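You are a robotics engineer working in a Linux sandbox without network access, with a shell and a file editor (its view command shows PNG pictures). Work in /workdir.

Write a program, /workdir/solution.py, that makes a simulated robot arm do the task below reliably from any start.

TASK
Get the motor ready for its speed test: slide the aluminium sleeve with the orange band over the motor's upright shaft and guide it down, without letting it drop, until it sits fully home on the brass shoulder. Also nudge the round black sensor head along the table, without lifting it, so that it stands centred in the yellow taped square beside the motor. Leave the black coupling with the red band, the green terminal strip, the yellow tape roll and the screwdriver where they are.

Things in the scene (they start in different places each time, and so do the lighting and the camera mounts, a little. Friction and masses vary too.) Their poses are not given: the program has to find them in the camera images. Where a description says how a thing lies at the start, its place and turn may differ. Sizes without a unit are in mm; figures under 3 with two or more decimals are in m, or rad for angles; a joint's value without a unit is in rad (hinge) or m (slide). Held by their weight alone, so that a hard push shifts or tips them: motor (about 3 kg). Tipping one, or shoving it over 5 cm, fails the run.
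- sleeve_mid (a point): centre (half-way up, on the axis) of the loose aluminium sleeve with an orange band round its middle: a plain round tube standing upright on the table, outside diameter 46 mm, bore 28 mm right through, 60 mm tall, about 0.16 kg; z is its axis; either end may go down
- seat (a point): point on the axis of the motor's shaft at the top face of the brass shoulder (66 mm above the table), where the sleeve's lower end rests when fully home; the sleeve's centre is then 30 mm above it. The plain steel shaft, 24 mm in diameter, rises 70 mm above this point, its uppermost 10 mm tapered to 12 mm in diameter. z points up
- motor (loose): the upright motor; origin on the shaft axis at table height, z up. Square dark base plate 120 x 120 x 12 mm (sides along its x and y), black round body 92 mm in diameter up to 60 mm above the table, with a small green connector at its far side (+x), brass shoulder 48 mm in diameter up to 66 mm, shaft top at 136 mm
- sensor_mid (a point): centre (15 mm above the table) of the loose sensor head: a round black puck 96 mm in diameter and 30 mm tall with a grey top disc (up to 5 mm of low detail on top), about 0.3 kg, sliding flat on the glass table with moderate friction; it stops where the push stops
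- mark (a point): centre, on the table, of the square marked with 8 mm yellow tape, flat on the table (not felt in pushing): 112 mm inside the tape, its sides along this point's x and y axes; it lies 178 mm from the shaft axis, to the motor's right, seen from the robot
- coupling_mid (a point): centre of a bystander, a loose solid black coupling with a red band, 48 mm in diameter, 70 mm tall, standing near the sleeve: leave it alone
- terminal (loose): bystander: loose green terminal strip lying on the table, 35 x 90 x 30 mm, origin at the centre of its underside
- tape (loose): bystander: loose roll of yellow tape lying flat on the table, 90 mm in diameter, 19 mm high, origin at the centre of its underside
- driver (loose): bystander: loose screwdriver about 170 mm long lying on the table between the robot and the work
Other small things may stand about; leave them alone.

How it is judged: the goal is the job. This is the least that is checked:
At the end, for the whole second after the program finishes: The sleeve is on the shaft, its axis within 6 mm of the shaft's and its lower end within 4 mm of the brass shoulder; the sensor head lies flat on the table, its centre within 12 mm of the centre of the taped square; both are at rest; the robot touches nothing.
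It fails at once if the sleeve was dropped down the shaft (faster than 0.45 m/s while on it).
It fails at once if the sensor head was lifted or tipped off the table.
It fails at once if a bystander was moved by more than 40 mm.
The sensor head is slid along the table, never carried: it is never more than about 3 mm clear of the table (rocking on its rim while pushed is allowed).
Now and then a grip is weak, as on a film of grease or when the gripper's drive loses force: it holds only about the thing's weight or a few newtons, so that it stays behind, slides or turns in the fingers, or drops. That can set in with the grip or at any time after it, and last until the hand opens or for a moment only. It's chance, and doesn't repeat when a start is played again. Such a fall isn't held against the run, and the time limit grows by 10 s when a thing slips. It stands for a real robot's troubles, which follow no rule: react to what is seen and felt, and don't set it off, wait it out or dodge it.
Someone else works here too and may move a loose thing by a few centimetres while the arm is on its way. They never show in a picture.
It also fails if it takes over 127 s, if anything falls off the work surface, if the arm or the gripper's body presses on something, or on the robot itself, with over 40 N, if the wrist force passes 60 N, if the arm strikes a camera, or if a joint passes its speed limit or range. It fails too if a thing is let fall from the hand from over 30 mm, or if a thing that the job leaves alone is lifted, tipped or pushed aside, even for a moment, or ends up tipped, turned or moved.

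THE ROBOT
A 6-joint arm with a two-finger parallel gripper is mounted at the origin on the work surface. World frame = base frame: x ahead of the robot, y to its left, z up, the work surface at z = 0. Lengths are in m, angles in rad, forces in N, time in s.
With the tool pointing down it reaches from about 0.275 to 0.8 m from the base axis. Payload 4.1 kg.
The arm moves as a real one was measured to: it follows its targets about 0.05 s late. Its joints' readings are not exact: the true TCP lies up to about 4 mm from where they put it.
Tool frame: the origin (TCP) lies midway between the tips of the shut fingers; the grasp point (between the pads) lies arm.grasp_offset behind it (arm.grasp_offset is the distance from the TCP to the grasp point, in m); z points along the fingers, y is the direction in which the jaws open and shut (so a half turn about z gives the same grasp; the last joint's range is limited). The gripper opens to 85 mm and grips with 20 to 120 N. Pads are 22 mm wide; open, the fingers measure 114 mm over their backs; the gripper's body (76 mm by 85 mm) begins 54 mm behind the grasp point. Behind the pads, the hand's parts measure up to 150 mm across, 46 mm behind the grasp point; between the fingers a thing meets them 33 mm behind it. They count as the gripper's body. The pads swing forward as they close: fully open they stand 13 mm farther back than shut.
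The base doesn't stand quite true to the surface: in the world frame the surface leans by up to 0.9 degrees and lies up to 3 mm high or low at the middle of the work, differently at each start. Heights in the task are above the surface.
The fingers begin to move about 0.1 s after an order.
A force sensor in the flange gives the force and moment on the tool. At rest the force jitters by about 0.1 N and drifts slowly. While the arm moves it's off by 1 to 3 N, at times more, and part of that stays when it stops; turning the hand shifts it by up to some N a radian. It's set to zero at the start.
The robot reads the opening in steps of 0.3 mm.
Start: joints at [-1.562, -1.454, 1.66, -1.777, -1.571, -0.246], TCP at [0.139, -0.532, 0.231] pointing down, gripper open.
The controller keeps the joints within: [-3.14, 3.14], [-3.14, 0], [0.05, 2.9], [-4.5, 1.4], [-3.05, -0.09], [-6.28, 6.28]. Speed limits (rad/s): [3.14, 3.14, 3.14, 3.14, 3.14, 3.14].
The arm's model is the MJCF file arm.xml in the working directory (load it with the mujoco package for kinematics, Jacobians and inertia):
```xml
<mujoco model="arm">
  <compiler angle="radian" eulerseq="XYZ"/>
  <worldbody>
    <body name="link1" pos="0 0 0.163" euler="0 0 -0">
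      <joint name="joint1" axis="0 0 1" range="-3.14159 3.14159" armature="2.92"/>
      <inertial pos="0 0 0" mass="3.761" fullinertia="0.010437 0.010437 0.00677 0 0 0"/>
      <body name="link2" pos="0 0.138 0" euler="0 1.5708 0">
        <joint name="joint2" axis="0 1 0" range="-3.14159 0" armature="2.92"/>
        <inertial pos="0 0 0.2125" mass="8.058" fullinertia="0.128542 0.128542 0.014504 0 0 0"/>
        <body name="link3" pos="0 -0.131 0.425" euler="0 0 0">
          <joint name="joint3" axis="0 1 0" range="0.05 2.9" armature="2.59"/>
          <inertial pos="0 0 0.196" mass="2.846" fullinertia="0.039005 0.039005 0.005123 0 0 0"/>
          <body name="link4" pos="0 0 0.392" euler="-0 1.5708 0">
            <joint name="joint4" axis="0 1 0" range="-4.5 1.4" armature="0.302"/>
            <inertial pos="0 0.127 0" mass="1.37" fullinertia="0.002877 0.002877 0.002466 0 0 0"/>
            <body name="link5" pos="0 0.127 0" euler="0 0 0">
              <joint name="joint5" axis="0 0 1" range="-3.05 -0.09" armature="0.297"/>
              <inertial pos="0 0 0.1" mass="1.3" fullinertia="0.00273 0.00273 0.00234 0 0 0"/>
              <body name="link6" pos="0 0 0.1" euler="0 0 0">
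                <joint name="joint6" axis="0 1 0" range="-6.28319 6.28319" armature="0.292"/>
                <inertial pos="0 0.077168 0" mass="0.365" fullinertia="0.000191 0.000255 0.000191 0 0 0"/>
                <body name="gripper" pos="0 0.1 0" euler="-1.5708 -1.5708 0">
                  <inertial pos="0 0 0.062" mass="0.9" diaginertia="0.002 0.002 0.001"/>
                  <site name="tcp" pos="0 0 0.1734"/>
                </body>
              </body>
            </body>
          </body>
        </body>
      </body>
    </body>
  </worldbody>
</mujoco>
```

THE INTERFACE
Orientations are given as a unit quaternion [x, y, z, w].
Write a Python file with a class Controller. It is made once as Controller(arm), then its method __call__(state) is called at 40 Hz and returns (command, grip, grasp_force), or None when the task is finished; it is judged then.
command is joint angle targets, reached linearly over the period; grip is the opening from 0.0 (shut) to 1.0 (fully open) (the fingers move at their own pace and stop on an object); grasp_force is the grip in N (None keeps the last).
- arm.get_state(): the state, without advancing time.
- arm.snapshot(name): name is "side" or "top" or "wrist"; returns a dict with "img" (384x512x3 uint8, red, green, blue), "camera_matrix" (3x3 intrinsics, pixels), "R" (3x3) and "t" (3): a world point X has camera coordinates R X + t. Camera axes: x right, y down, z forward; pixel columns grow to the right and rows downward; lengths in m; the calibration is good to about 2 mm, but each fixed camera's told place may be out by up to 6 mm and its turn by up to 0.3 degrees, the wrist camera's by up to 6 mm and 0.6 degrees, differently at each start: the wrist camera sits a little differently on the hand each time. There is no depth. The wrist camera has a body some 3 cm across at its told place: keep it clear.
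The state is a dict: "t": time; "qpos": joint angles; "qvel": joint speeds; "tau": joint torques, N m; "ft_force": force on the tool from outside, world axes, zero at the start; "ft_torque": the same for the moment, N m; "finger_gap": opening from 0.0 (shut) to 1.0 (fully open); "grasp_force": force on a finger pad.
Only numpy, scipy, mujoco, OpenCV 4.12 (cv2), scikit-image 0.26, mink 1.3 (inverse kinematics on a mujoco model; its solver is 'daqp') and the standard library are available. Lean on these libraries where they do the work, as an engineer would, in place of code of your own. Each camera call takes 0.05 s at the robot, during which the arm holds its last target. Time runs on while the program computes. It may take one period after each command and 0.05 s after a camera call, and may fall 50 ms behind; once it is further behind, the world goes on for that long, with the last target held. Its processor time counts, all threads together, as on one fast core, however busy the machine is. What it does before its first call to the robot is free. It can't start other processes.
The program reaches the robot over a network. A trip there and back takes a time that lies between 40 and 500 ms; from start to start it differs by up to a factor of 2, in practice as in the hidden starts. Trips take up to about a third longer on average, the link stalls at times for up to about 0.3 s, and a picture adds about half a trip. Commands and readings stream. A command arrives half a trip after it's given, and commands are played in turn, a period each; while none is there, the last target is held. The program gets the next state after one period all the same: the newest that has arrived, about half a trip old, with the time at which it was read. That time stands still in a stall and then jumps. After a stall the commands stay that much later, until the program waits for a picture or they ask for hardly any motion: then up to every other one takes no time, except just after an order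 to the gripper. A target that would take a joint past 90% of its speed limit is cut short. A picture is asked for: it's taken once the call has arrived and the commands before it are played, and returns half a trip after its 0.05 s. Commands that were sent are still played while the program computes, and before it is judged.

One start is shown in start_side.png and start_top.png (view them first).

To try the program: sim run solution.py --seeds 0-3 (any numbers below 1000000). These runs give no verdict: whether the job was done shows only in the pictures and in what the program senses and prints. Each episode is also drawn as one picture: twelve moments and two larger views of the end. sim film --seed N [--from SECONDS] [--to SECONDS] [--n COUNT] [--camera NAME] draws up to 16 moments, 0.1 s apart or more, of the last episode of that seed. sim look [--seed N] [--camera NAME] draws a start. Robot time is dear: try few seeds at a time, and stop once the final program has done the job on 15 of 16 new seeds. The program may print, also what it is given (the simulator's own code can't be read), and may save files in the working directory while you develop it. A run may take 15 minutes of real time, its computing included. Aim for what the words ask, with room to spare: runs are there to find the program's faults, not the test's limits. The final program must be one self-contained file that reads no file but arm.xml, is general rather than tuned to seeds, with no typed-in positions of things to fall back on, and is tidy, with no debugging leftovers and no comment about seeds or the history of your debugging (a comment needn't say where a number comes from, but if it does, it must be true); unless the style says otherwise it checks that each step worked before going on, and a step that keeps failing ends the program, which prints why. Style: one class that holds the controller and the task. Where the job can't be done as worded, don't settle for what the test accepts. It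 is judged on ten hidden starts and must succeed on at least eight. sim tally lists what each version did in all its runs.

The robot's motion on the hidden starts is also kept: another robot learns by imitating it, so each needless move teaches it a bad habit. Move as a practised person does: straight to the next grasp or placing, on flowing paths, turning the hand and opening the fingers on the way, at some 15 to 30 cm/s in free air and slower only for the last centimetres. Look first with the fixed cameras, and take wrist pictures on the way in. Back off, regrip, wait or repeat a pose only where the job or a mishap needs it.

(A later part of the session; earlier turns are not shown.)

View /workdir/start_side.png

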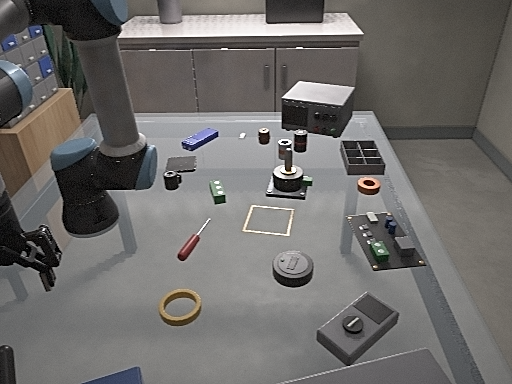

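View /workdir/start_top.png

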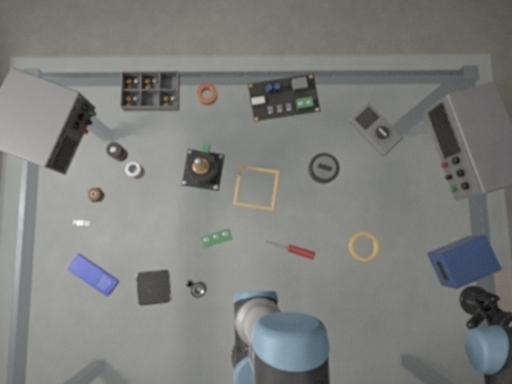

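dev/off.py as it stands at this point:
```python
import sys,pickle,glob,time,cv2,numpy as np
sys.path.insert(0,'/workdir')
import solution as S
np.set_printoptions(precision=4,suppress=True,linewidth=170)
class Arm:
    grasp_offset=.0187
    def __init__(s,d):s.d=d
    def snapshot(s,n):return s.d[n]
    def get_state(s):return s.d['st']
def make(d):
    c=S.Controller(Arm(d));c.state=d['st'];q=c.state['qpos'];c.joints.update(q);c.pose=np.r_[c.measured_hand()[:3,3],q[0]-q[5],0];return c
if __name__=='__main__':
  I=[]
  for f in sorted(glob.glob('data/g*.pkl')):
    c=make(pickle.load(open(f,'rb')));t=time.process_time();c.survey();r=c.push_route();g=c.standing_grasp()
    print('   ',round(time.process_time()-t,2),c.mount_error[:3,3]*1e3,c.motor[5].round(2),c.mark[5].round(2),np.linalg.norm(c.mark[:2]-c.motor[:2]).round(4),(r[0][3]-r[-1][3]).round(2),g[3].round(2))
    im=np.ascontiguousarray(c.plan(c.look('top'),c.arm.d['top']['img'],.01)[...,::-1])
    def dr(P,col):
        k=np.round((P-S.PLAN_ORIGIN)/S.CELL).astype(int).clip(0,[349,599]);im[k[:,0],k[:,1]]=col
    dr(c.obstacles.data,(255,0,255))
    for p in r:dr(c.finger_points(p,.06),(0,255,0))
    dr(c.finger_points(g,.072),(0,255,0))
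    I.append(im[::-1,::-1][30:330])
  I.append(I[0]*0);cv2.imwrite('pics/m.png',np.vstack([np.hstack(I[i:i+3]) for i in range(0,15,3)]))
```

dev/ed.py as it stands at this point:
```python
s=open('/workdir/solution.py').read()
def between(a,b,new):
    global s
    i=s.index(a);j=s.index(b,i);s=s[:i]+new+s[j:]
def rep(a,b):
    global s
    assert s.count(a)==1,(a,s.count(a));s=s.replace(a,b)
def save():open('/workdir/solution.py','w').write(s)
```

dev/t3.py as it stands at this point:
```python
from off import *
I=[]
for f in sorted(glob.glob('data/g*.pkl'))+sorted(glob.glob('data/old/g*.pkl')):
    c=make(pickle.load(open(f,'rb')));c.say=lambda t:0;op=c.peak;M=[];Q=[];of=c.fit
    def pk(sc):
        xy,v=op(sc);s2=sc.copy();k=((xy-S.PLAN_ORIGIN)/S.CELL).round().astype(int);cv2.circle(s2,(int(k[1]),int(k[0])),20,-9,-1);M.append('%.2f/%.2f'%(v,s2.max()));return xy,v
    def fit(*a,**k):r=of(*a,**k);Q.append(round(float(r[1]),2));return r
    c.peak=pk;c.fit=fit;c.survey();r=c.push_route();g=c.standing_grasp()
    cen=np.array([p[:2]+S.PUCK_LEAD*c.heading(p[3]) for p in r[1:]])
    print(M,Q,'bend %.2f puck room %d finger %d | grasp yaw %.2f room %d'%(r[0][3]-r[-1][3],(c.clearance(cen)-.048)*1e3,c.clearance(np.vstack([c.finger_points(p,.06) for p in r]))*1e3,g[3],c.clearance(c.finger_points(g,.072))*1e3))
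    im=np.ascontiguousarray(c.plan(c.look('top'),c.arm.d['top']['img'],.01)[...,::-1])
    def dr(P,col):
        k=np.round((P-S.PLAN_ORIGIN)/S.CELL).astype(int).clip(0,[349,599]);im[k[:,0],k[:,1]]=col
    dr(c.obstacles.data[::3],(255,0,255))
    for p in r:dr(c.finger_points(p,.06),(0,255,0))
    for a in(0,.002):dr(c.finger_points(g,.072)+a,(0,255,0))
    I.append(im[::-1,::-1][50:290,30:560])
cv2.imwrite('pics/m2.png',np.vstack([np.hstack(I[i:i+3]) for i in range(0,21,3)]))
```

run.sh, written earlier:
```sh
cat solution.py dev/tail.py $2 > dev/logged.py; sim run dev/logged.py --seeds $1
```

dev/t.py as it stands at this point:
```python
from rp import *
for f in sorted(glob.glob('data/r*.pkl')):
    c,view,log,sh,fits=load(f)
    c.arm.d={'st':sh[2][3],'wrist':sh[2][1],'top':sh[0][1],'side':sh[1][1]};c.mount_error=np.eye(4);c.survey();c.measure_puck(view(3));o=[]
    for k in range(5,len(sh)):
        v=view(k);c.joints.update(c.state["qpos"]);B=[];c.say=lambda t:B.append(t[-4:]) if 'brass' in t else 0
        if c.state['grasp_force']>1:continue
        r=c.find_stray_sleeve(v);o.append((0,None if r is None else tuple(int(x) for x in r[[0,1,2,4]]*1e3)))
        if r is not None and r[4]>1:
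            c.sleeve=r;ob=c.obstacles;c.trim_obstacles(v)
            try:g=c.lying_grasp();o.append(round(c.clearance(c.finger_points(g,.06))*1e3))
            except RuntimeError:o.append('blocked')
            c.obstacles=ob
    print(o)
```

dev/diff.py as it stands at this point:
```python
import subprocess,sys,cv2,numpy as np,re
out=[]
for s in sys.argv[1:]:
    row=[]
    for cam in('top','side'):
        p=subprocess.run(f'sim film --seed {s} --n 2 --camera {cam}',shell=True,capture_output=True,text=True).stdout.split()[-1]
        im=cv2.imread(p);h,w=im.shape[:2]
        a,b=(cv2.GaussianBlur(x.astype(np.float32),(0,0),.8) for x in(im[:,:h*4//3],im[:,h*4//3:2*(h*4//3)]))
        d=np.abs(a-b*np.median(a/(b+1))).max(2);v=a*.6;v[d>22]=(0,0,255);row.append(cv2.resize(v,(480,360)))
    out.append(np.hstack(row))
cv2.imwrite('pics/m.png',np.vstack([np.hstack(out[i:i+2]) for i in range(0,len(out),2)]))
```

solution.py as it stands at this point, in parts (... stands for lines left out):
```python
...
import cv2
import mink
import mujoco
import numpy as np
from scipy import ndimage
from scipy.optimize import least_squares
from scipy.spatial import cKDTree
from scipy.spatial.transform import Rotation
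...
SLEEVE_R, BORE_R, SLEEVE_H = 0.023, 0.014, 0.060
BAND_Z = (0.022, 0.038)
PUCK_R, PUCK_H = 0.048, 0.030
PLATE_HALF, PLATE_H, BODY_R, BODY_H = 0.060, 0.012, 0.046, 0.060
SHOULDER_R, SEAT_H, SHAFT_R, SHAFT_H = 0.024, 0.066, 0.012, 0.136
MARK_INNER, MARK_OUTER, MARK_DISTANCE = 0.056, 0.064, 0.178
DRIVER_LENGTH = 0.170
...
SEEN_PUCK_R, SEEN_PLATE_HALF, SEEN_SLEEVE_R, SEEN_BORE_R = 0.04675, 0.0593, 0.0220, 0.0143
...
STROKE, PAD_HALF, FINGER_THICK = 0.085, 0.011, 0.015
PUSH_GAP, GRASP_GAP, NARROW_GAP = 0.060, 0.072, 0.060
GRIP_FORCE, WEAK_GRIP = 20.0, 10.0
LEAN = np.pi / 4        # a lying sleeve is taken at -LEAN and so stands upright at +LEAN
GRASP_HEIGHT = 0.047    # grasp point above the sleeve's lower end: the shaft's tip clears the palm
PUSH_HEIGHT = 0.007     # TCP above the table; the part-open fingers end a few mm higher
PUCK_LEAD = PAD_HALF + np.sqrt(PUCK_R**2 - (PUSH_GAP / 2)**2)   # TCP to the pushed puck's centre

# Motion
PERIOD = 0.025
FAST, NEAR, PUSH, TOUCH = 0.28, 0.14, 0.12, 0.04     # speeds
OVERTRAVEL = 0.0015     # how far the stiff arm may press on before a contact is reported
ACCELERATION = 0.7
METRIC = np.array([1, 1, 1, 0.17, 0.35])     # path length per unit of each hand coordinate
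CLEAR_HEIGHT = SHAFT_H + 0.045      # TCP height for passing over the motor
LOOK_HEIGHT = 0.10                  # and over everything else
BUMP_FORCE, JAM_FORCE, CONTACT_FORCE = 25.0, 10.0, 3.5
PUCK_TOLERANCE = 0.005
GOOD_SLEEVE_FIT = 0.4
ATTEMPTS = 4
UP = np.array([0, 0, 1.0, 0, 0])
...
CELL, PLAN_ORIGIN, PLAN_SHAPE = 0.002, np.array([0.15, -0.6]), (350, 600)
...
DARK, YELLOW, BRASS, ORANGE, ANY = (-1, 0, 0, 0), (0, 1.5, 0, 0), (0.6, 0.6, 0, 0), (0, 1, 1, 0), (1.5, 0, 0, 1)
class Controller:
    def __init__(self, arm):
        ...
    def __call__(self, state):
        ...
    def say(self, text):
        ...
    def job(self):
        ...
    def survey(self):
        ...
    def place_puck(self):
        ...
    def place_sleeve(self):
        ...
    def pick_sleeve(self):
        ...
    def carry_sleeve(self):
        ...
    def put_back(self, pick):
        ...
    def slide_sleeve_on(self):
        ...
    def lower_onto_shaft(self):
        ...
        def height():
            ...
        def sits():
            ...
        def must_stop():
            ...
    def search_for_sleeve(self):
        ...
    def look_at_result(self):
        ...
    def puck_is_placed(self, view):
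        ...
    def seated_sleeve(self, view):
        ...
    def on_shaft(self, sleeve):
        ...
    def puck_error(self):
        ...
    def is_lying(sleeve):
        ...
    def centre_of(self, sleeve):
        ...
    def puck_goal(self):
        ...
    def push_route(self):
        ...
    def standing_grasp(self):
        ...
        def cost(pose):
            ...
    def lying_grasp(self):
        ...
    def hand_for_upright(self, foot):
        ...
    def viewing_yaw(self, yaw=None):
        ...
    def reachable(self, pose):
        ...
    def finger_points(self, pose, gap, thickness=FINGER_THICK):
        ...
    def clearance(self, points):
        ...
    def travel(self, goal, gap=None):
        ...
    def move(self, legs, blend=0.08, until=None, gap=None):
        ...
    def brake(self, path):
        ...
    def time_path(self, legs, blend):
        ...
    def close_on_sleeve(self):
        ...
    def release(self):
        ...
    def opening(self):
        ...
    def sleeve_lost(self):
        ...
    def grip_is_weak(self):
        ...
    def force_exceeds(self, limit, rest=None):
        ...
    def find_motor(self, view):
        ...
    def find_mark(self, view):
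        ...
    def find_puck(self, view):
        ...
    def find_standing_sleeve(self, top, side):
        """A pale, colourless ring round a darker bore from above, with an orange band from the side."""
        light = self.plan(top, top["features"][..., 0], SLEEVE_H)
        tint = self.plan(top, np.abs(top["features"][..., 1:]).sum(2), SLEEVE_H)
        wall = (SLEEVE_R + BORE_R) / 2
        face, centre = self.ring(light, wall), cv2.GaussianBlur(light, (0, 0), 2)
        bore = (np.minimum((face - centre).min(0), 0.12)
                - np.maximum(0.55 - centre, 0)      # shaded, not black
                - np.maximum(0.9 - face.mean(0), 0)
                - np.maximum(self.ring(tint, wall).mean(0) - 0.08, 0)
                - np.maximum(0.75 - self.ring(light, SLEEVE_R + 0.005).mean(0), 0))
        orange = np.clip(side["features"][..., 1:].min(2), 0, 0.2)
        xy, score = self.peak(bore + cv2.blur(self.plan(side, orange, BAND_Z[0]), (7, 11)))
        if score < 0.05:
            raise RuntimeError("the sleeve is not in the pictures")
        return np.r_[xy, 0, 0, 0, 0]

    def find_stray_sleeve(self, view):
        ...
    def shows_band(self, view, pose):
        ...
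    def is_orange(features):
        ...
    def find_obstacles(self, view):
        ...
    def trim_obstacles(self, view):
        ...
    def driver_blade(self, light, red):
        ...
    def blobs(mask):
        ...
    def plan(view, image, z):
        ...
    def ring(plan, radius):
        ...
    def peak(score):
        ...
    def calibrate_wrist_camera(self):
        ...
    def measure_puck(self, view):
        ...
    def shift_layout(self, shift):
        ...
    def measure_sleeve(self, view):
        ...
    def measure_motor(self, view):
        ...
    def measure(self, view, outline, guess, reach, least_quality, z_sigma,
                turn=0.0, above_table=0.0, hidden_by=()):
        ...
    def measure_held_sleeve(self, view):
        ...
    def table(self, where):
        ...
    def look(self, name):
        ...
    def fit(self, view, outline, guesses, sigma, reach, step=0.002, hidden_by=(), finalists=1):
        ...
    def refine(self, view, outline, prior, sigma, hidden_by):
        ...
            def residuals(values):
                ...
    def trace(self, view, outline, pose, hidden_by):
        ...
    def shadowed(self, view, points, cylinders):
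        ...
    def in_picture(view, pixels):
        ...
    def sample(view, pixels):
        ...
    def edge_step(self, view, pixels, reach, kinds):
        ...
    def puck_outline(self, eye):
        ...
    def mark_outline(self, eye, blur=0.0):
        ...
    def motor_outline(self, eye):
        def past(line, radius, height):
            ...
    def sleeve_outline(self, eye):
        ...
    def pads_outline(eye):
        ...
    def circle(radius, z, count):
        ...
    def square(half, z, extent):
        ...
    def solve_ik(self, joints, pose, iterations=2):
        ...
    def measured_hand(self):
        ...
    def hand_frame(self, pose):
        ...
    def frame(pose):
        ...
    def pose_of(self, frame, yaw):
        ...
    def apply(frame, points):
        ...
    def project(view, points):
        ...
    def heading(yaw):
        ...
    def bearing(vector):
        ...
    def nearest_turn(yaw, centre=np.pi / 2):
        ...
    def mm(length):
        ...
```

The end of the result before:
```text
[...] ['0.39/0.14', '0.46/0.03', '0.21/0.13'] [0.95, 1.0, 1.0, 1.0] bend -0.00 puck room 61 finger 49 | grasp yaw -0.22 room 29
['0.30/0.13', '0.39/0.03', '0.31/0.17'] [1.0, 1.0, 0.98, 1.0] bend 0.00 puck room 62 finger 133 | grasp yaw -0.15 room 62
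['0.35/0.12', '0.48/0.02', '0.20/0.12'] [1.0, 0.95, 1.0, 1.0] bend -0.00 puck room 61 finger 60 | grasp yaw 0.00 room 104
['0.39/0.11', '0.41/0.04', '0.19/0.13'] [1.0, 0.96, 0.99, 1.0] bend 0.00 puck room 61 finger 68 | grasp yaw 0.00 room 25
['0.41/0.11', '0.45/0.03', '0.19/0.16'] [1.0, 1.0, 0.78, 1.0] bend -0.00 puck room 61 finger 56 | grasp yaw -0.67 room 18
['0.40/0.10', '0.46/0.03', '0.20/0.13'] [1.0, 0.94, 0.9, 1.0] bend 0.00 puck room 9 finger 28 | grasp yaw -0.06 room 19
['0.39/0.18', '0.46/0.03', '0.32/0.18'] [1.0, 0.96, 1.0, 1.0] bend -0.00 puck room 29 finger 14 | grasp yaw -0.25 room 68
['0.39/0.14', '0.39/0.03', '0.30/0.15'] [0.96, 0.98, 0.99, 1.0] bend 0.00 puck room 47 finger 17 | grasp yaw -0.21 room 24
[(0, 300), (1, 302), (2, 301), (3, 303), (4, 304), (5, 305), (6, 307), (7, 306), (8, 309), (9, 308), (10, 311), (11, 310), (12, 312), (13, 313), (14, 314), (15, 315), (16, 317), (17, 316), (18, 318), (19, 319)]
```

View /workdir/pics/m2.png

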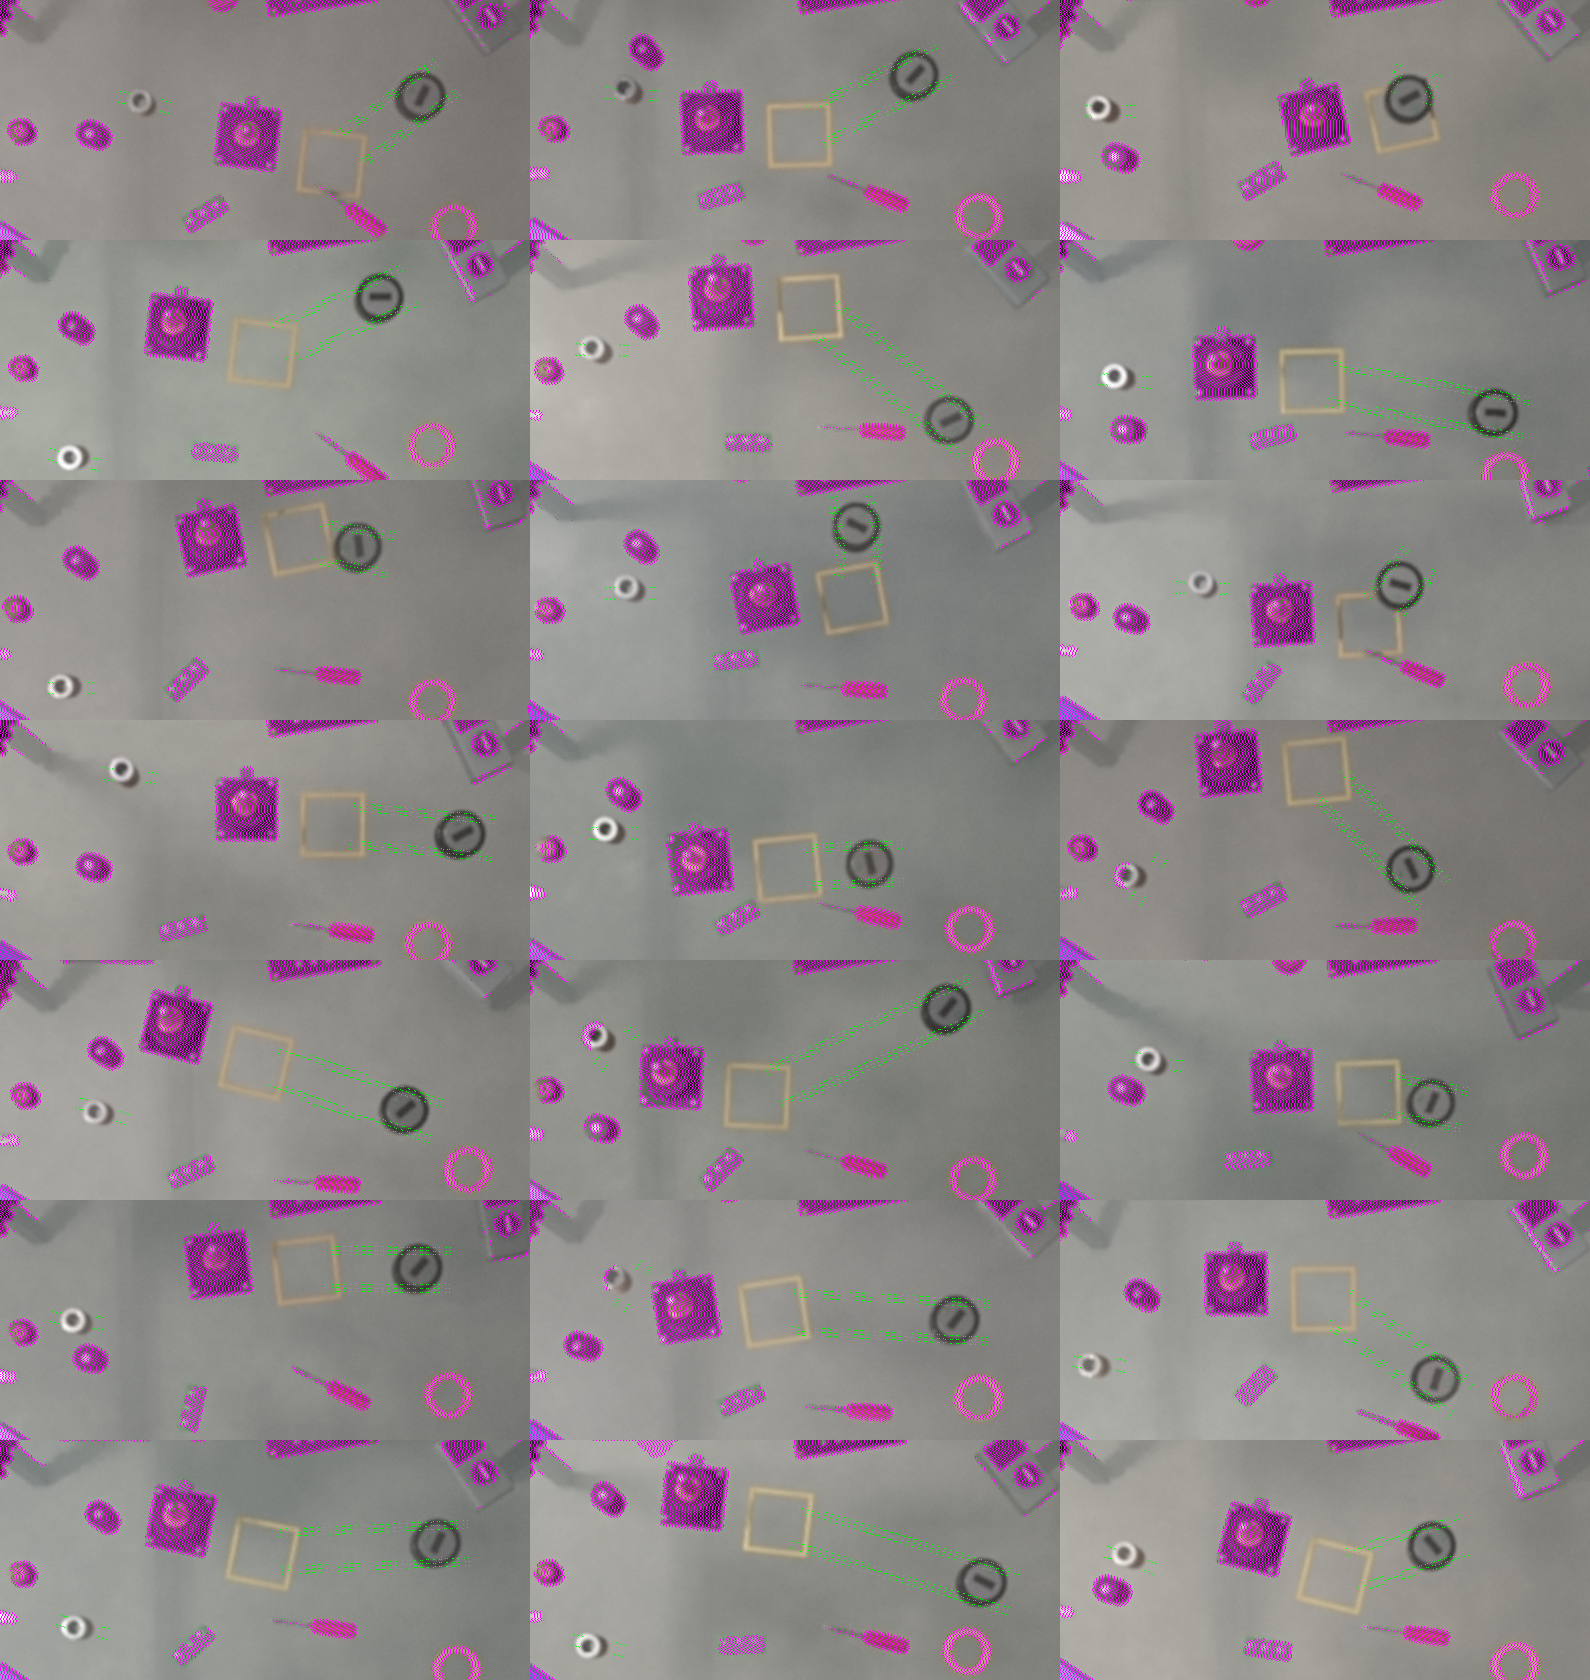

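```bash
cd /workdir; cat > dev/t4.py <<'E'
from off import *
for f in sorted(glob.glob('data/g*.pkl'))+sorted(glob.glob('data/old/g*.pkl')):
    c=make(pickle.load(open(f,'rb')));top,side=c.look('top'),c.look('side')
    light=c.plan(top,top['features'][...,0],.06);tint=c.plan(top,np.abs(top['features'][...,1:]).sum(2),.06);face=c.ring(light,.0185);cen=cv2.GaussianBlur(light,(0,0),2)
    hole=(face-cen).min(0);pen=np.maximum(.9-face.mean(0),0)+np.maximum(c.ring(tint,.0185).mean(0)-.08,0)+np.maximum(.75-c.ring(light,.028).mean(0),0)
    band=cv2.blur(c.plan(side,np.clip(side['features'][...,1:].min(2),0,.2),.022),(7,11))
    cres=c.ring(c.plan(top,np.clip(top['features'][...,1:].min(2),0,.2),.03),.023).max(0)
    sl=cv2.blur(c.plan(side,side['features'][...,0],.04),(7,11))
    sc=np.minimum(hole,.2)-pen+band;o=''
    for k in range(3):
        i,j=np.unravel_index(sc.argmax(),sc.shape);o+='(%d %d) s%.2f h%.2f c%.2f b%.2f cr%.2f | '%(150+2*i,2*j-600,sc[i,j],hole[i,j],cen[i,j],band[i,j],cres[i,j]);cv2.circle(sc,(int(j),int(i)),20,-9,-1)
    print(o)
E
python dev/t4.py
```

```text
(544 250) s0.34 h0.24 c0.72 b0.14 cr0.03 | (214 190) s0.21 h0.23 c0.47 b0.01 cr0.00 | (708 -436) s0.14 h0.16 c0.58 b0.00 cr0.00 | 
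(562 334) s0.38 h0.23 c0.64 b0.18 cr0.05 | (218 188) s0.21 h0.21 c0.39 b0.01 cr0.00 | (690 -410) s0.19 h0.19 c0.58 b0.00 cr0.00 | 
(526 442) s0.34 h0.71 c0.53 b0.14 cr0.07 | (212 188) s0.21 h0.23 c0.45 b0.01 cr0.00 | (680 -412) s0.16 h0.16 c0.61 b0.00 cr0.01 | 
(310 390) s0.34 h0.21 c0.86 b0.14 cr0.01 | (218 194) s0.20 h0.25 c0.41 b0.00 cr0.00 | (678 -392) s0.15 h0.21 c0.49 b0.01 cr0.01 | 
(526 394) s0.30 h0.23 c0.72 b0.10 cr0.04 | (518 -588) s0.20 h0.24 c0.64 b0.00 cr0.00 | (216 198) s0.18 h0.18 c0.54 b0.00 cr0.00 | 
(466 410) s0.32 h0.31 c0.80 b0.12 cr0.05 | (220 200) s0.20 h0.28 c0.41 b0.00 cr0.01 | (518 -576) s0.20 h0.25 c0.54 b0.00 cr0.01 | 
(332 398) s0.28 h0.33 c0.72 b0.08 cr0.03 | (218 202) s0.20 h0.22 c0.47 b0.00 cr0.00 | (522 -576) s0.19 h0.25 c0.53 b0.00 cr0.01 | 
(524 336) s0.28 h0.27 c0.71 b0.08 cr0.03 | (522 -580) s0.20 h0.25 c0.53 b0.00 cr0.01 | (220 194) s0.19 h0.19 c0.52 b0.00 cr0.01 | 
(534 254) s0.31 h0.20 c0.74 b0.11 cr0.01 | (220 188) s0.20 h0.21 c0.51 b0.00 cr0.00 | (566 -584) s0.20 h0.23 c0.61 b0.00 cr0.12 | 
(638 278) s0.33 h0.25 c0.67 b0.13 cr0.04 | (214 188) s0.21 h0.21 c0.63 b0.01 cr0.00 | (474 458) s0.18 h0.18 c0.40 b0.06 cr0.10 | 
(518 370) s0.31 h0.25 c0.77 b0.11 cr0.04 | (218 196) s0.20 h0.24 c0.48 b0.00 cr0.01 | (478 460) s0.16 h0.13 c0.49 b0.07 cr0.10 | 
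(432 388) s0.28 h0.29 c0.70 b0.08 cr0.04 | (222 196) s0.20 h0.29 c0.35 b0.00 cr0.00 | (680 -436) s0.14 h0.17 c0.50 b0.00 cr0.00 | 
(446 334) s0.31 h0.23 c0.75 b0.11 cr0.03 | (212 188) s0.21 h0.26 c0.40 b0.01 cr0.00 | (716 -394) s0.20 h0.20 c0.54 b0.00 cr0.02 | 
(582 388) s0.30 h0.20 c0.71 b0.10 cr0.05 | (476 466) s0.21 h0.21 c0.42 b0.07 cr0.10 | (216 196) s0.20 h0.24 c0.43 b0.00 cr0.01 | 
(544 344) s0.38 h0.31 c0.75 b0.18 cr0.03 | (214 188) s0.21 h0.29 c0.46 b0.01 cr0.00 | (516 -588) s0.20 h0.25 c0.53 b0.00 cr0.01 | 
(506 384) s0.33 h0.24 c0.84 b0.13 cr0.03 | (208 192) s0.21 h0.22 c0.49 b0.01 cr0.00 | (690 -472) s0.17 h0.17 c0.56 b0.00 cr0.02 | 
(584 358) s0.31 h0.23 c0.71 b0.11 cr0.07 | (700 -454) s0.16 h0.16 c0.50 b0.00 cr0.00 | (218 192) s0.15 h0.16 c0.44 b0.01 cr0.01 | 
(418 460) s0.38 h0.23 c0.74 b0.18 cr0.06 | (208 192) s0.21 h0.29 c0.33 b0.01 cr0.00 | (670 -452) s0.18 h0.19 c0.51 b0.00 cr0.00 | 
(372 372) s0.24 h0.24 c0.80 b0.04 cr0.03 | (216 192) s0.20 h0.21 c0.55 b0.00 cr0.00 | (676 -422) s0.18 h0.18 c0.58 b0.00 cr0.01 | 
(336 402) s0.36 h0.21 c0.79 b0.16 cr0.03 | (212 204) s0.21 h0.23 c0.52 b0.01 cr0.00 | (514 -580) s0.20 h0.32 c0.48 b0.00 cr0.01 | 
(508 396) s0.37 h0.23 c0.76 b0.17 cr0.06 | (220 198) s0.21 h0.23 c0.40 b0.01 cr0.00 | (694 -404) s0.20 h0.20 c0.55 b0.00 cr0.00 | 
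(350 388) s0.35 h0.27 c0.70 b0.15 cr0.05 | (194 178) s0.22 h0.25 c0.83 b0.02 cr0.00 | (166 -48) s0.20 h0.23 c0.52 b0.00 cr0.01 | 
(382 384) s0.30 h0.24 c0.72 b0.10 cr0.05 | (210 194) s0.20 h0.24 c0.48 b0.00 cr0.00 | (686 -386) s0.17 h0.16 c0.59 b0.01 cr0.02 | 
(630 318) s0.35 h0.21 c0.66 b0.15 cr0.04 | (218 190) s0.21 h0.25 c0.45 b0.01 cr0.00 | (476 456) s0.18 h0.19 c0.43 b0.05 cr0.12 | 
(490 264) s0.36 h0.23 c0.78 b0.16 cr0.03 | (222 194) s0.20 h0.21 c0.41 b0.01 cr0.00 | (656 -396) s0.17 h0.18 c0.51 b0.01 cr0.01 | 
(624 252) s0.35 h0.36 c0.66 b0.15 cr0.04 | (212 194) s0.21 h0.31 c0.36 b0.01 cr0.00 | (776 198) s0.17 h0.01 c1.02 b0.17 cr0.20 | 
(478 382) s0.29 h0.29 c0.75 b0.09 cr0.04 | (212 194) s0.20 h0.20 c0.41 b0.00 cr0.00 | (658 -412) s0.15 h0.16 c0.56 b0.00 cr0.01 | 
(516 354) s0.39 h0.24 c0.75 b0.19 cr0.05 | (210 192) s0.21 h0.22 c0.45 b0.01 cr0.00 | (486 550) s0.17 h-0.01 c1.01 b0.18 cr0.00 | 
(596 326) s0.28 h0.26 c0.72 b0.08 cr0.04 | (218 190) s0.20 h0.22 c0.38 b0.00 cr0.00 | (660 -424) s0.13 h0.16 c0.50 b0.01 cr0.02 | 
(536 388) s0.27 h0.46 c0.65 b0.07 cr0.06 | (222 194) s0.20 h0.27 c0.36 b0.00 cr0.00 | (484 462) s0.18 h0.20 c0.41 b0.06 cr0.13 | 
(398 450) s0.27 h0.26 c0.82 b0.07 cr0.02 | (218 194) s0.18 h0.18 c0.49 b0.00 cr0.00 | (520 -590) s0.17 h0.18 c0.45 b0.00 cr0.03 | 
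(542 288) s0.28 h0.25 c0.70 b0.08 cr0.05 | (210 192) s0.20 h0.29 c0.39 b0.00 cr0.00 | (648 -430) s0.14 h0.14 c0.52 b0.00 cr0.01 | 
(494 460) s0.39 h0.24 c0.72 b0.19 cr0.06 | (212 200) s0.21 h0.24 c0.55 b0.01 cr0.00 | (174 -52) s0.19 h0.24 c0.46 b0.00 cr0.03 | 
(468 460) s0.38 h0.25 c0.78 b0.18 cr0.05 | (218 196) s0.21 h0.22 c0.47 b0.01 cr0.00 | (706 -438) s0.20 h0.18 c0.55 b0.01 cr0.02 |
```

```bash
cd /workdir/dev; python - <<'E'
from ed import *
rep("(face - centre).min(0), 0.12)","(face - centre).min(0), 0.2)")
rep("- np.maximum(0.55 - centre, 0)      # shaded, not black","- 0.5 * np.maximum(0.65 - centre, 0)    # shaded, not black")
rep('''        xy, score = self.peak(bore + cv2.blur(self.plan(side, orange, BAND_Z[0]), (7, 11)))
        if score < 0.05:''','''        band = cv2.blur(self.plan(side, orange, BAND_Z[0]), (7, 11))
        radius = np.linalg.norm(PLAN_ORIGIN + CELL * np.moveaxis(np.indices(PLAN_SHAPE), 0, -1), axis=2)
        xy, score = self.peak(bore + band - 0.1 * ((radius < EASY_REACH[0]) | (radius > EASY_REACH[1])))
        if score < 0.1:''')
rep("ACCELERATION = 0.7\n","ACCELERATION = 0.7\nEASY_REACH = (0.32, 0.76)           # distances from the base axis\n")
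save()
E
cd ..; python dev/t3.py | cut -c27-150 | sed 's/\[[01].*\] bend/bend/'; sh dev/run.sh 300 | grep -v foot;  sh dev/run.sh 304 | grep -v foot; sh dev/run.sh 306 | grep -v foot;  sh dev/run.sh 309 | grep -v foot; python - <<'E'
import pickle,glob,os,cv2,numpy as np
I=[]
for f in sorted(glob.glob('data/r*.pkl'),key=os.path.getmtime)[-4:]:
    log,sh,_=pickle.load(open(f,'rb'));I.append(np.hstack([sh[k][1]['img'][...,::-1] for k in(3,4,-1)]))
cv2.imwrite('pics/m.png',np.vstack(I))
E
```

View /workdir/pics/m.png

```text
 '0.34/0.11'] bend 0.00 puck room 8 finger 69 | grasp yaw -0.21 room 52
 '0.37/0.13'] bend 0.00 puck room 51 finger 59 | grasp yaw -0.06 room 35
 '0.34/0.07'] bend -0.00 puck room 62 finger 91 | grasp yaw 0.00 room 52
 '0.34/0.14'] bend -0.00 puck room 61 finger 62 | grasp yaw -0.21 room 94
 '0.30/0.13'] bend 0.00 puck room 17 finger 15 | grasp yaw -0.03 room 28
 '0.32/0.15'] bend -0.00 puck room 12 finger 15 | grasp yaw -0.07 room 57
 '0.28/0.11'] bend 0.00 puck room 41 finger 59 | grasp yaw 0.00 room 59
 '0.28/0.15'] bend 0.34 puck room 30 finger 10 | grasp yaw 0.00 room 44
 '0.31/0.13'] bend 0.00 puck room 8 finger 76 | grasp yaw -0.03 room 43
 '0.33/0.11'] bend 0.00 puck room 56 finger 57 | grasp yaw -0.09 room 98
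 '0.31/0.14'] bend 0.00 puck room 25 finger 28 | grasp yaw 0.00 room 35
 '0.28/0.13'] bend 0.00 puck room 31 finger 15 | grasp yaw 0.00 room 41
 '0.31/0.11'] bend -0.00 puck room 60 finger 49 | grasp yaw -0.33 room 72
 '0.30/0.17'] bend 0.00 puck room 58 finger 41 | grasp yaw 0.26 room 26
 '0.38/0.15'] bend 0.00 puck room 35 finger 49 | grasp yaw -0.19 room 25
 '0.33/0.14'] bend 0.00 puck room 59 finger 68 | grasp yaw 0.00 room 28
 '0.31/0.13'] bend -0.00 puck room 61 finger 59 | grasp yaw 0.52 room 22
 '0.38/0.12'] bend 0.00 puck room 46 finger 34 | grasp yaw -0.08 room 106
 '0.24/0.12'] bend 0.00 puck room 60 finger 31 | grasp yaw -0.29 room 81
 '0.36/0.11'] bend 0.00 puck room 43 finger 45 | grasp yaw -0.21 room 64
 '0.37/0.10'] bend -0.00 puck room 61 finger 70 | grasp yaw -0.34 room 29
 '0.35/0.19'] bend 0.00 puck room 61 finger 93 | grasp yaw 0.00 room 80
 '0.30/0.10'] bend 0.00 puck room 45 finger 42 | grasp yaw -0.30 room 68
 '0.35/0.18'] bend 0.00 puck room 62 finger 71 | grasp yaw -0.05 room 105
 '0.36/0.15'] bend -0.00 puck room 50 finger 22 | grasp yaw -0.30 room 52
 '0.35/0.12'] bend -0.00 puck room 53 finger 55 | grasp yaw 0.32 room 29
 '0.29/0.12'] bend -0.00 puck room 61 finger 49 | grasp yaw -0.22 room 29
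 '0.39/0.17'] bend 0.00 puck room 62 finger 133 | grasp yaw -0.15 room 62
 '0.28/0.12'] bend -0.00 puck room 61 finger 60 | grasp yaw 0.00 room 106
 '0.27/0.13'] bend 0.00 puck room 61 finger 68 | grasp yaw 0.00 room 28
 '0.27/0.11'] bend -0.00 puck room 61 finger 56 | grasp yaw -0.67 room 19
 '0.28/0.13'] bend 0.00 puck room 9 finger 28 | grasp yaw -0.06 room 19
 '0.39/0.18'] bend -0.00 puck room 29 finger 14 | grasp yaw -0.25 room 69
 '0.38/0.15'] bend 0.00 puck room 47 finger 17 | grasp yaw -0.21 room 24
seed 300: ran (22.61 s, 0.63 s of it while the program computed)
  peaks (forces smoothed over 0.04 s; joint_speed as a share of its limit): {'wrist_N': 17.27, 'joint_speed': 0.5}; upsets: ['sleeve was moved 15 mm at 11.5 s']
  printed:
      1.2 s  motor 474.6, 43.4 mm, square 423.4, -126.5 mm, sensor head 553.6, -299.7 mm, sleeve 544.0, 250.0 mm
      5.3 s  sensor head 130.2, -173.2 mm from the square's centre as last seen
      8.7 s  sensor head 0.3, -0.8 mm from the square's centre
     12.7 s  sleeve at 529.1, 241.8, -0.6 mm
     14.1 s  fingers closed at 44.3 mm with 21 N
     16.4 s  motor at 478.5, 39.2, 0.1 mm
     19.5 s  shoulder felt -1.2 mm from the expected height
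     21.1 s  sensor head -0.2, -0.1 mm from the square's centre
     21.1 s  done: the sleeve is seen seated and the sensor head centred
    data/r213891789.pkl
seed 300 drawn, picture: /workdir/pics/film_60_300.png
1 run
seed 304: ran (27.86 s, 0.82 s of it while the program computed)
  peaks (forces smoothed over 0.04 s; joint_speed as a share of its limit): {'wrist_N': 14.27, 'joint_speed': 0.34}
  printed:
      1.3 s  motor 635.6, 156.0 mm, square 616.1, -20.4 mm, sensor head 387.9, -296.6 mm, sleeve 526.0, 394.0 mm
      4.2 s  sensor head -228.2, -276.2 mm from the square's centre as last seen
      9.2 s  sensor head -1.6, -0.3 mm from the square's centre
     12.8 s  sleeve at 526.0, 391.5, 2.7 mm
     14.3 s  fingers closed at 44.3 mm with 21 N
     14.6 s  the grip gave way
     17.4 s  sleeve found upright at 525.8, 391.8, 2.7 mm
     18.9 s  fingers closed at 44.3 mm with 16 N
     21.4 s  motor at 637.8, 148.2, 1.2 mm
     24.7 s  shoulder felt -1.0 mm from the expected height
     26.3 s  sensor head -1.6, -0.4 mm from the square's centre
     26.3 s  done: the sleeve is seen seated and the sensor head centred
    data/r214257353.pkl
seed 304 drawn, picture: /workdir/pics/film_61_304.png
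1 run
seed 306: ran (27.35 s, 0.63 s of it while the program computed)
  peaks (forces smoothed over 0.04 s; joint_speed as a share of its limit): {'wrist_N': 16.1, 'joint_speed': 0.5}; upsets: ['sleeve was moved 31 mm at 13.3 s']
  printed:
      2.0 s  motor 512.5, 69.3 mm, square 514.0, -107.2 mm, sensor head 652.4, -112.4 mm, sleeve 524.0, 336.0 mm
      7.5 s  sensor head 138.4, -5.2 mm from the square's centre as last seen
     10.6 s  sensor head 0.3, -0.3 mm from the square's centre
     15.2 s  sleeve at 498.5, 315.4, 2.7 mm
     16.9 s  fingers closed at 44.6 mm with 20 N
     19.7 s  motor at 513.7, 63.0, 2.6 mm
     23.9 s  shoulder felt -1.5 mm from the expected height
     25.7 s  sensor head -0.0, 0.3 mm from the square's centre
     25.7 s  done: the sleeve is seen seated and the sensor head centred
    data/r214540526.pkl
seed 306 drawn, picture: /workdir/pics/film_62_306.png
1 run
seed 309: ran (21.78 s, 0.62 s of it while the program computed)
  peaks (forces smoothed over 0.04 s; joint_speed as a share of its limit): {'wrist_N': 17.69, 'joint_speed': 0.52}
  printed:
      1.2 s  motor 481.1, 94.7 mm, square 461.1, -81.0 mm, sensor head 536.0, -139.4 mm, sleeve 534.0, 254.0 mm
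      5.7 s  sensor head 75.0, -58.4 mm from the square's centre as last seen
      8.1 s  sensor head 3.6, -0.9 mm from the square's centre
     12.0 s  sleeve at 528.7, 250.7, -0.6 mm
     13.4 s  fingers closed at 44.3 mm with 20 N
     15.5 s  motor at 473.7, 97.4, -1.1 mm
     18.6 s  shoulder felt -0.5 mm from the expected height
     20.3 s  sensor head 4.1, -0.8 mm from the square's centre
     20.3 s  done: the sleeve is seen seated and the sensor head centred
    data/r214775550.pkl
seed 309 drawn, picture: /workdir/pics/film_63_309.png
1 run
```

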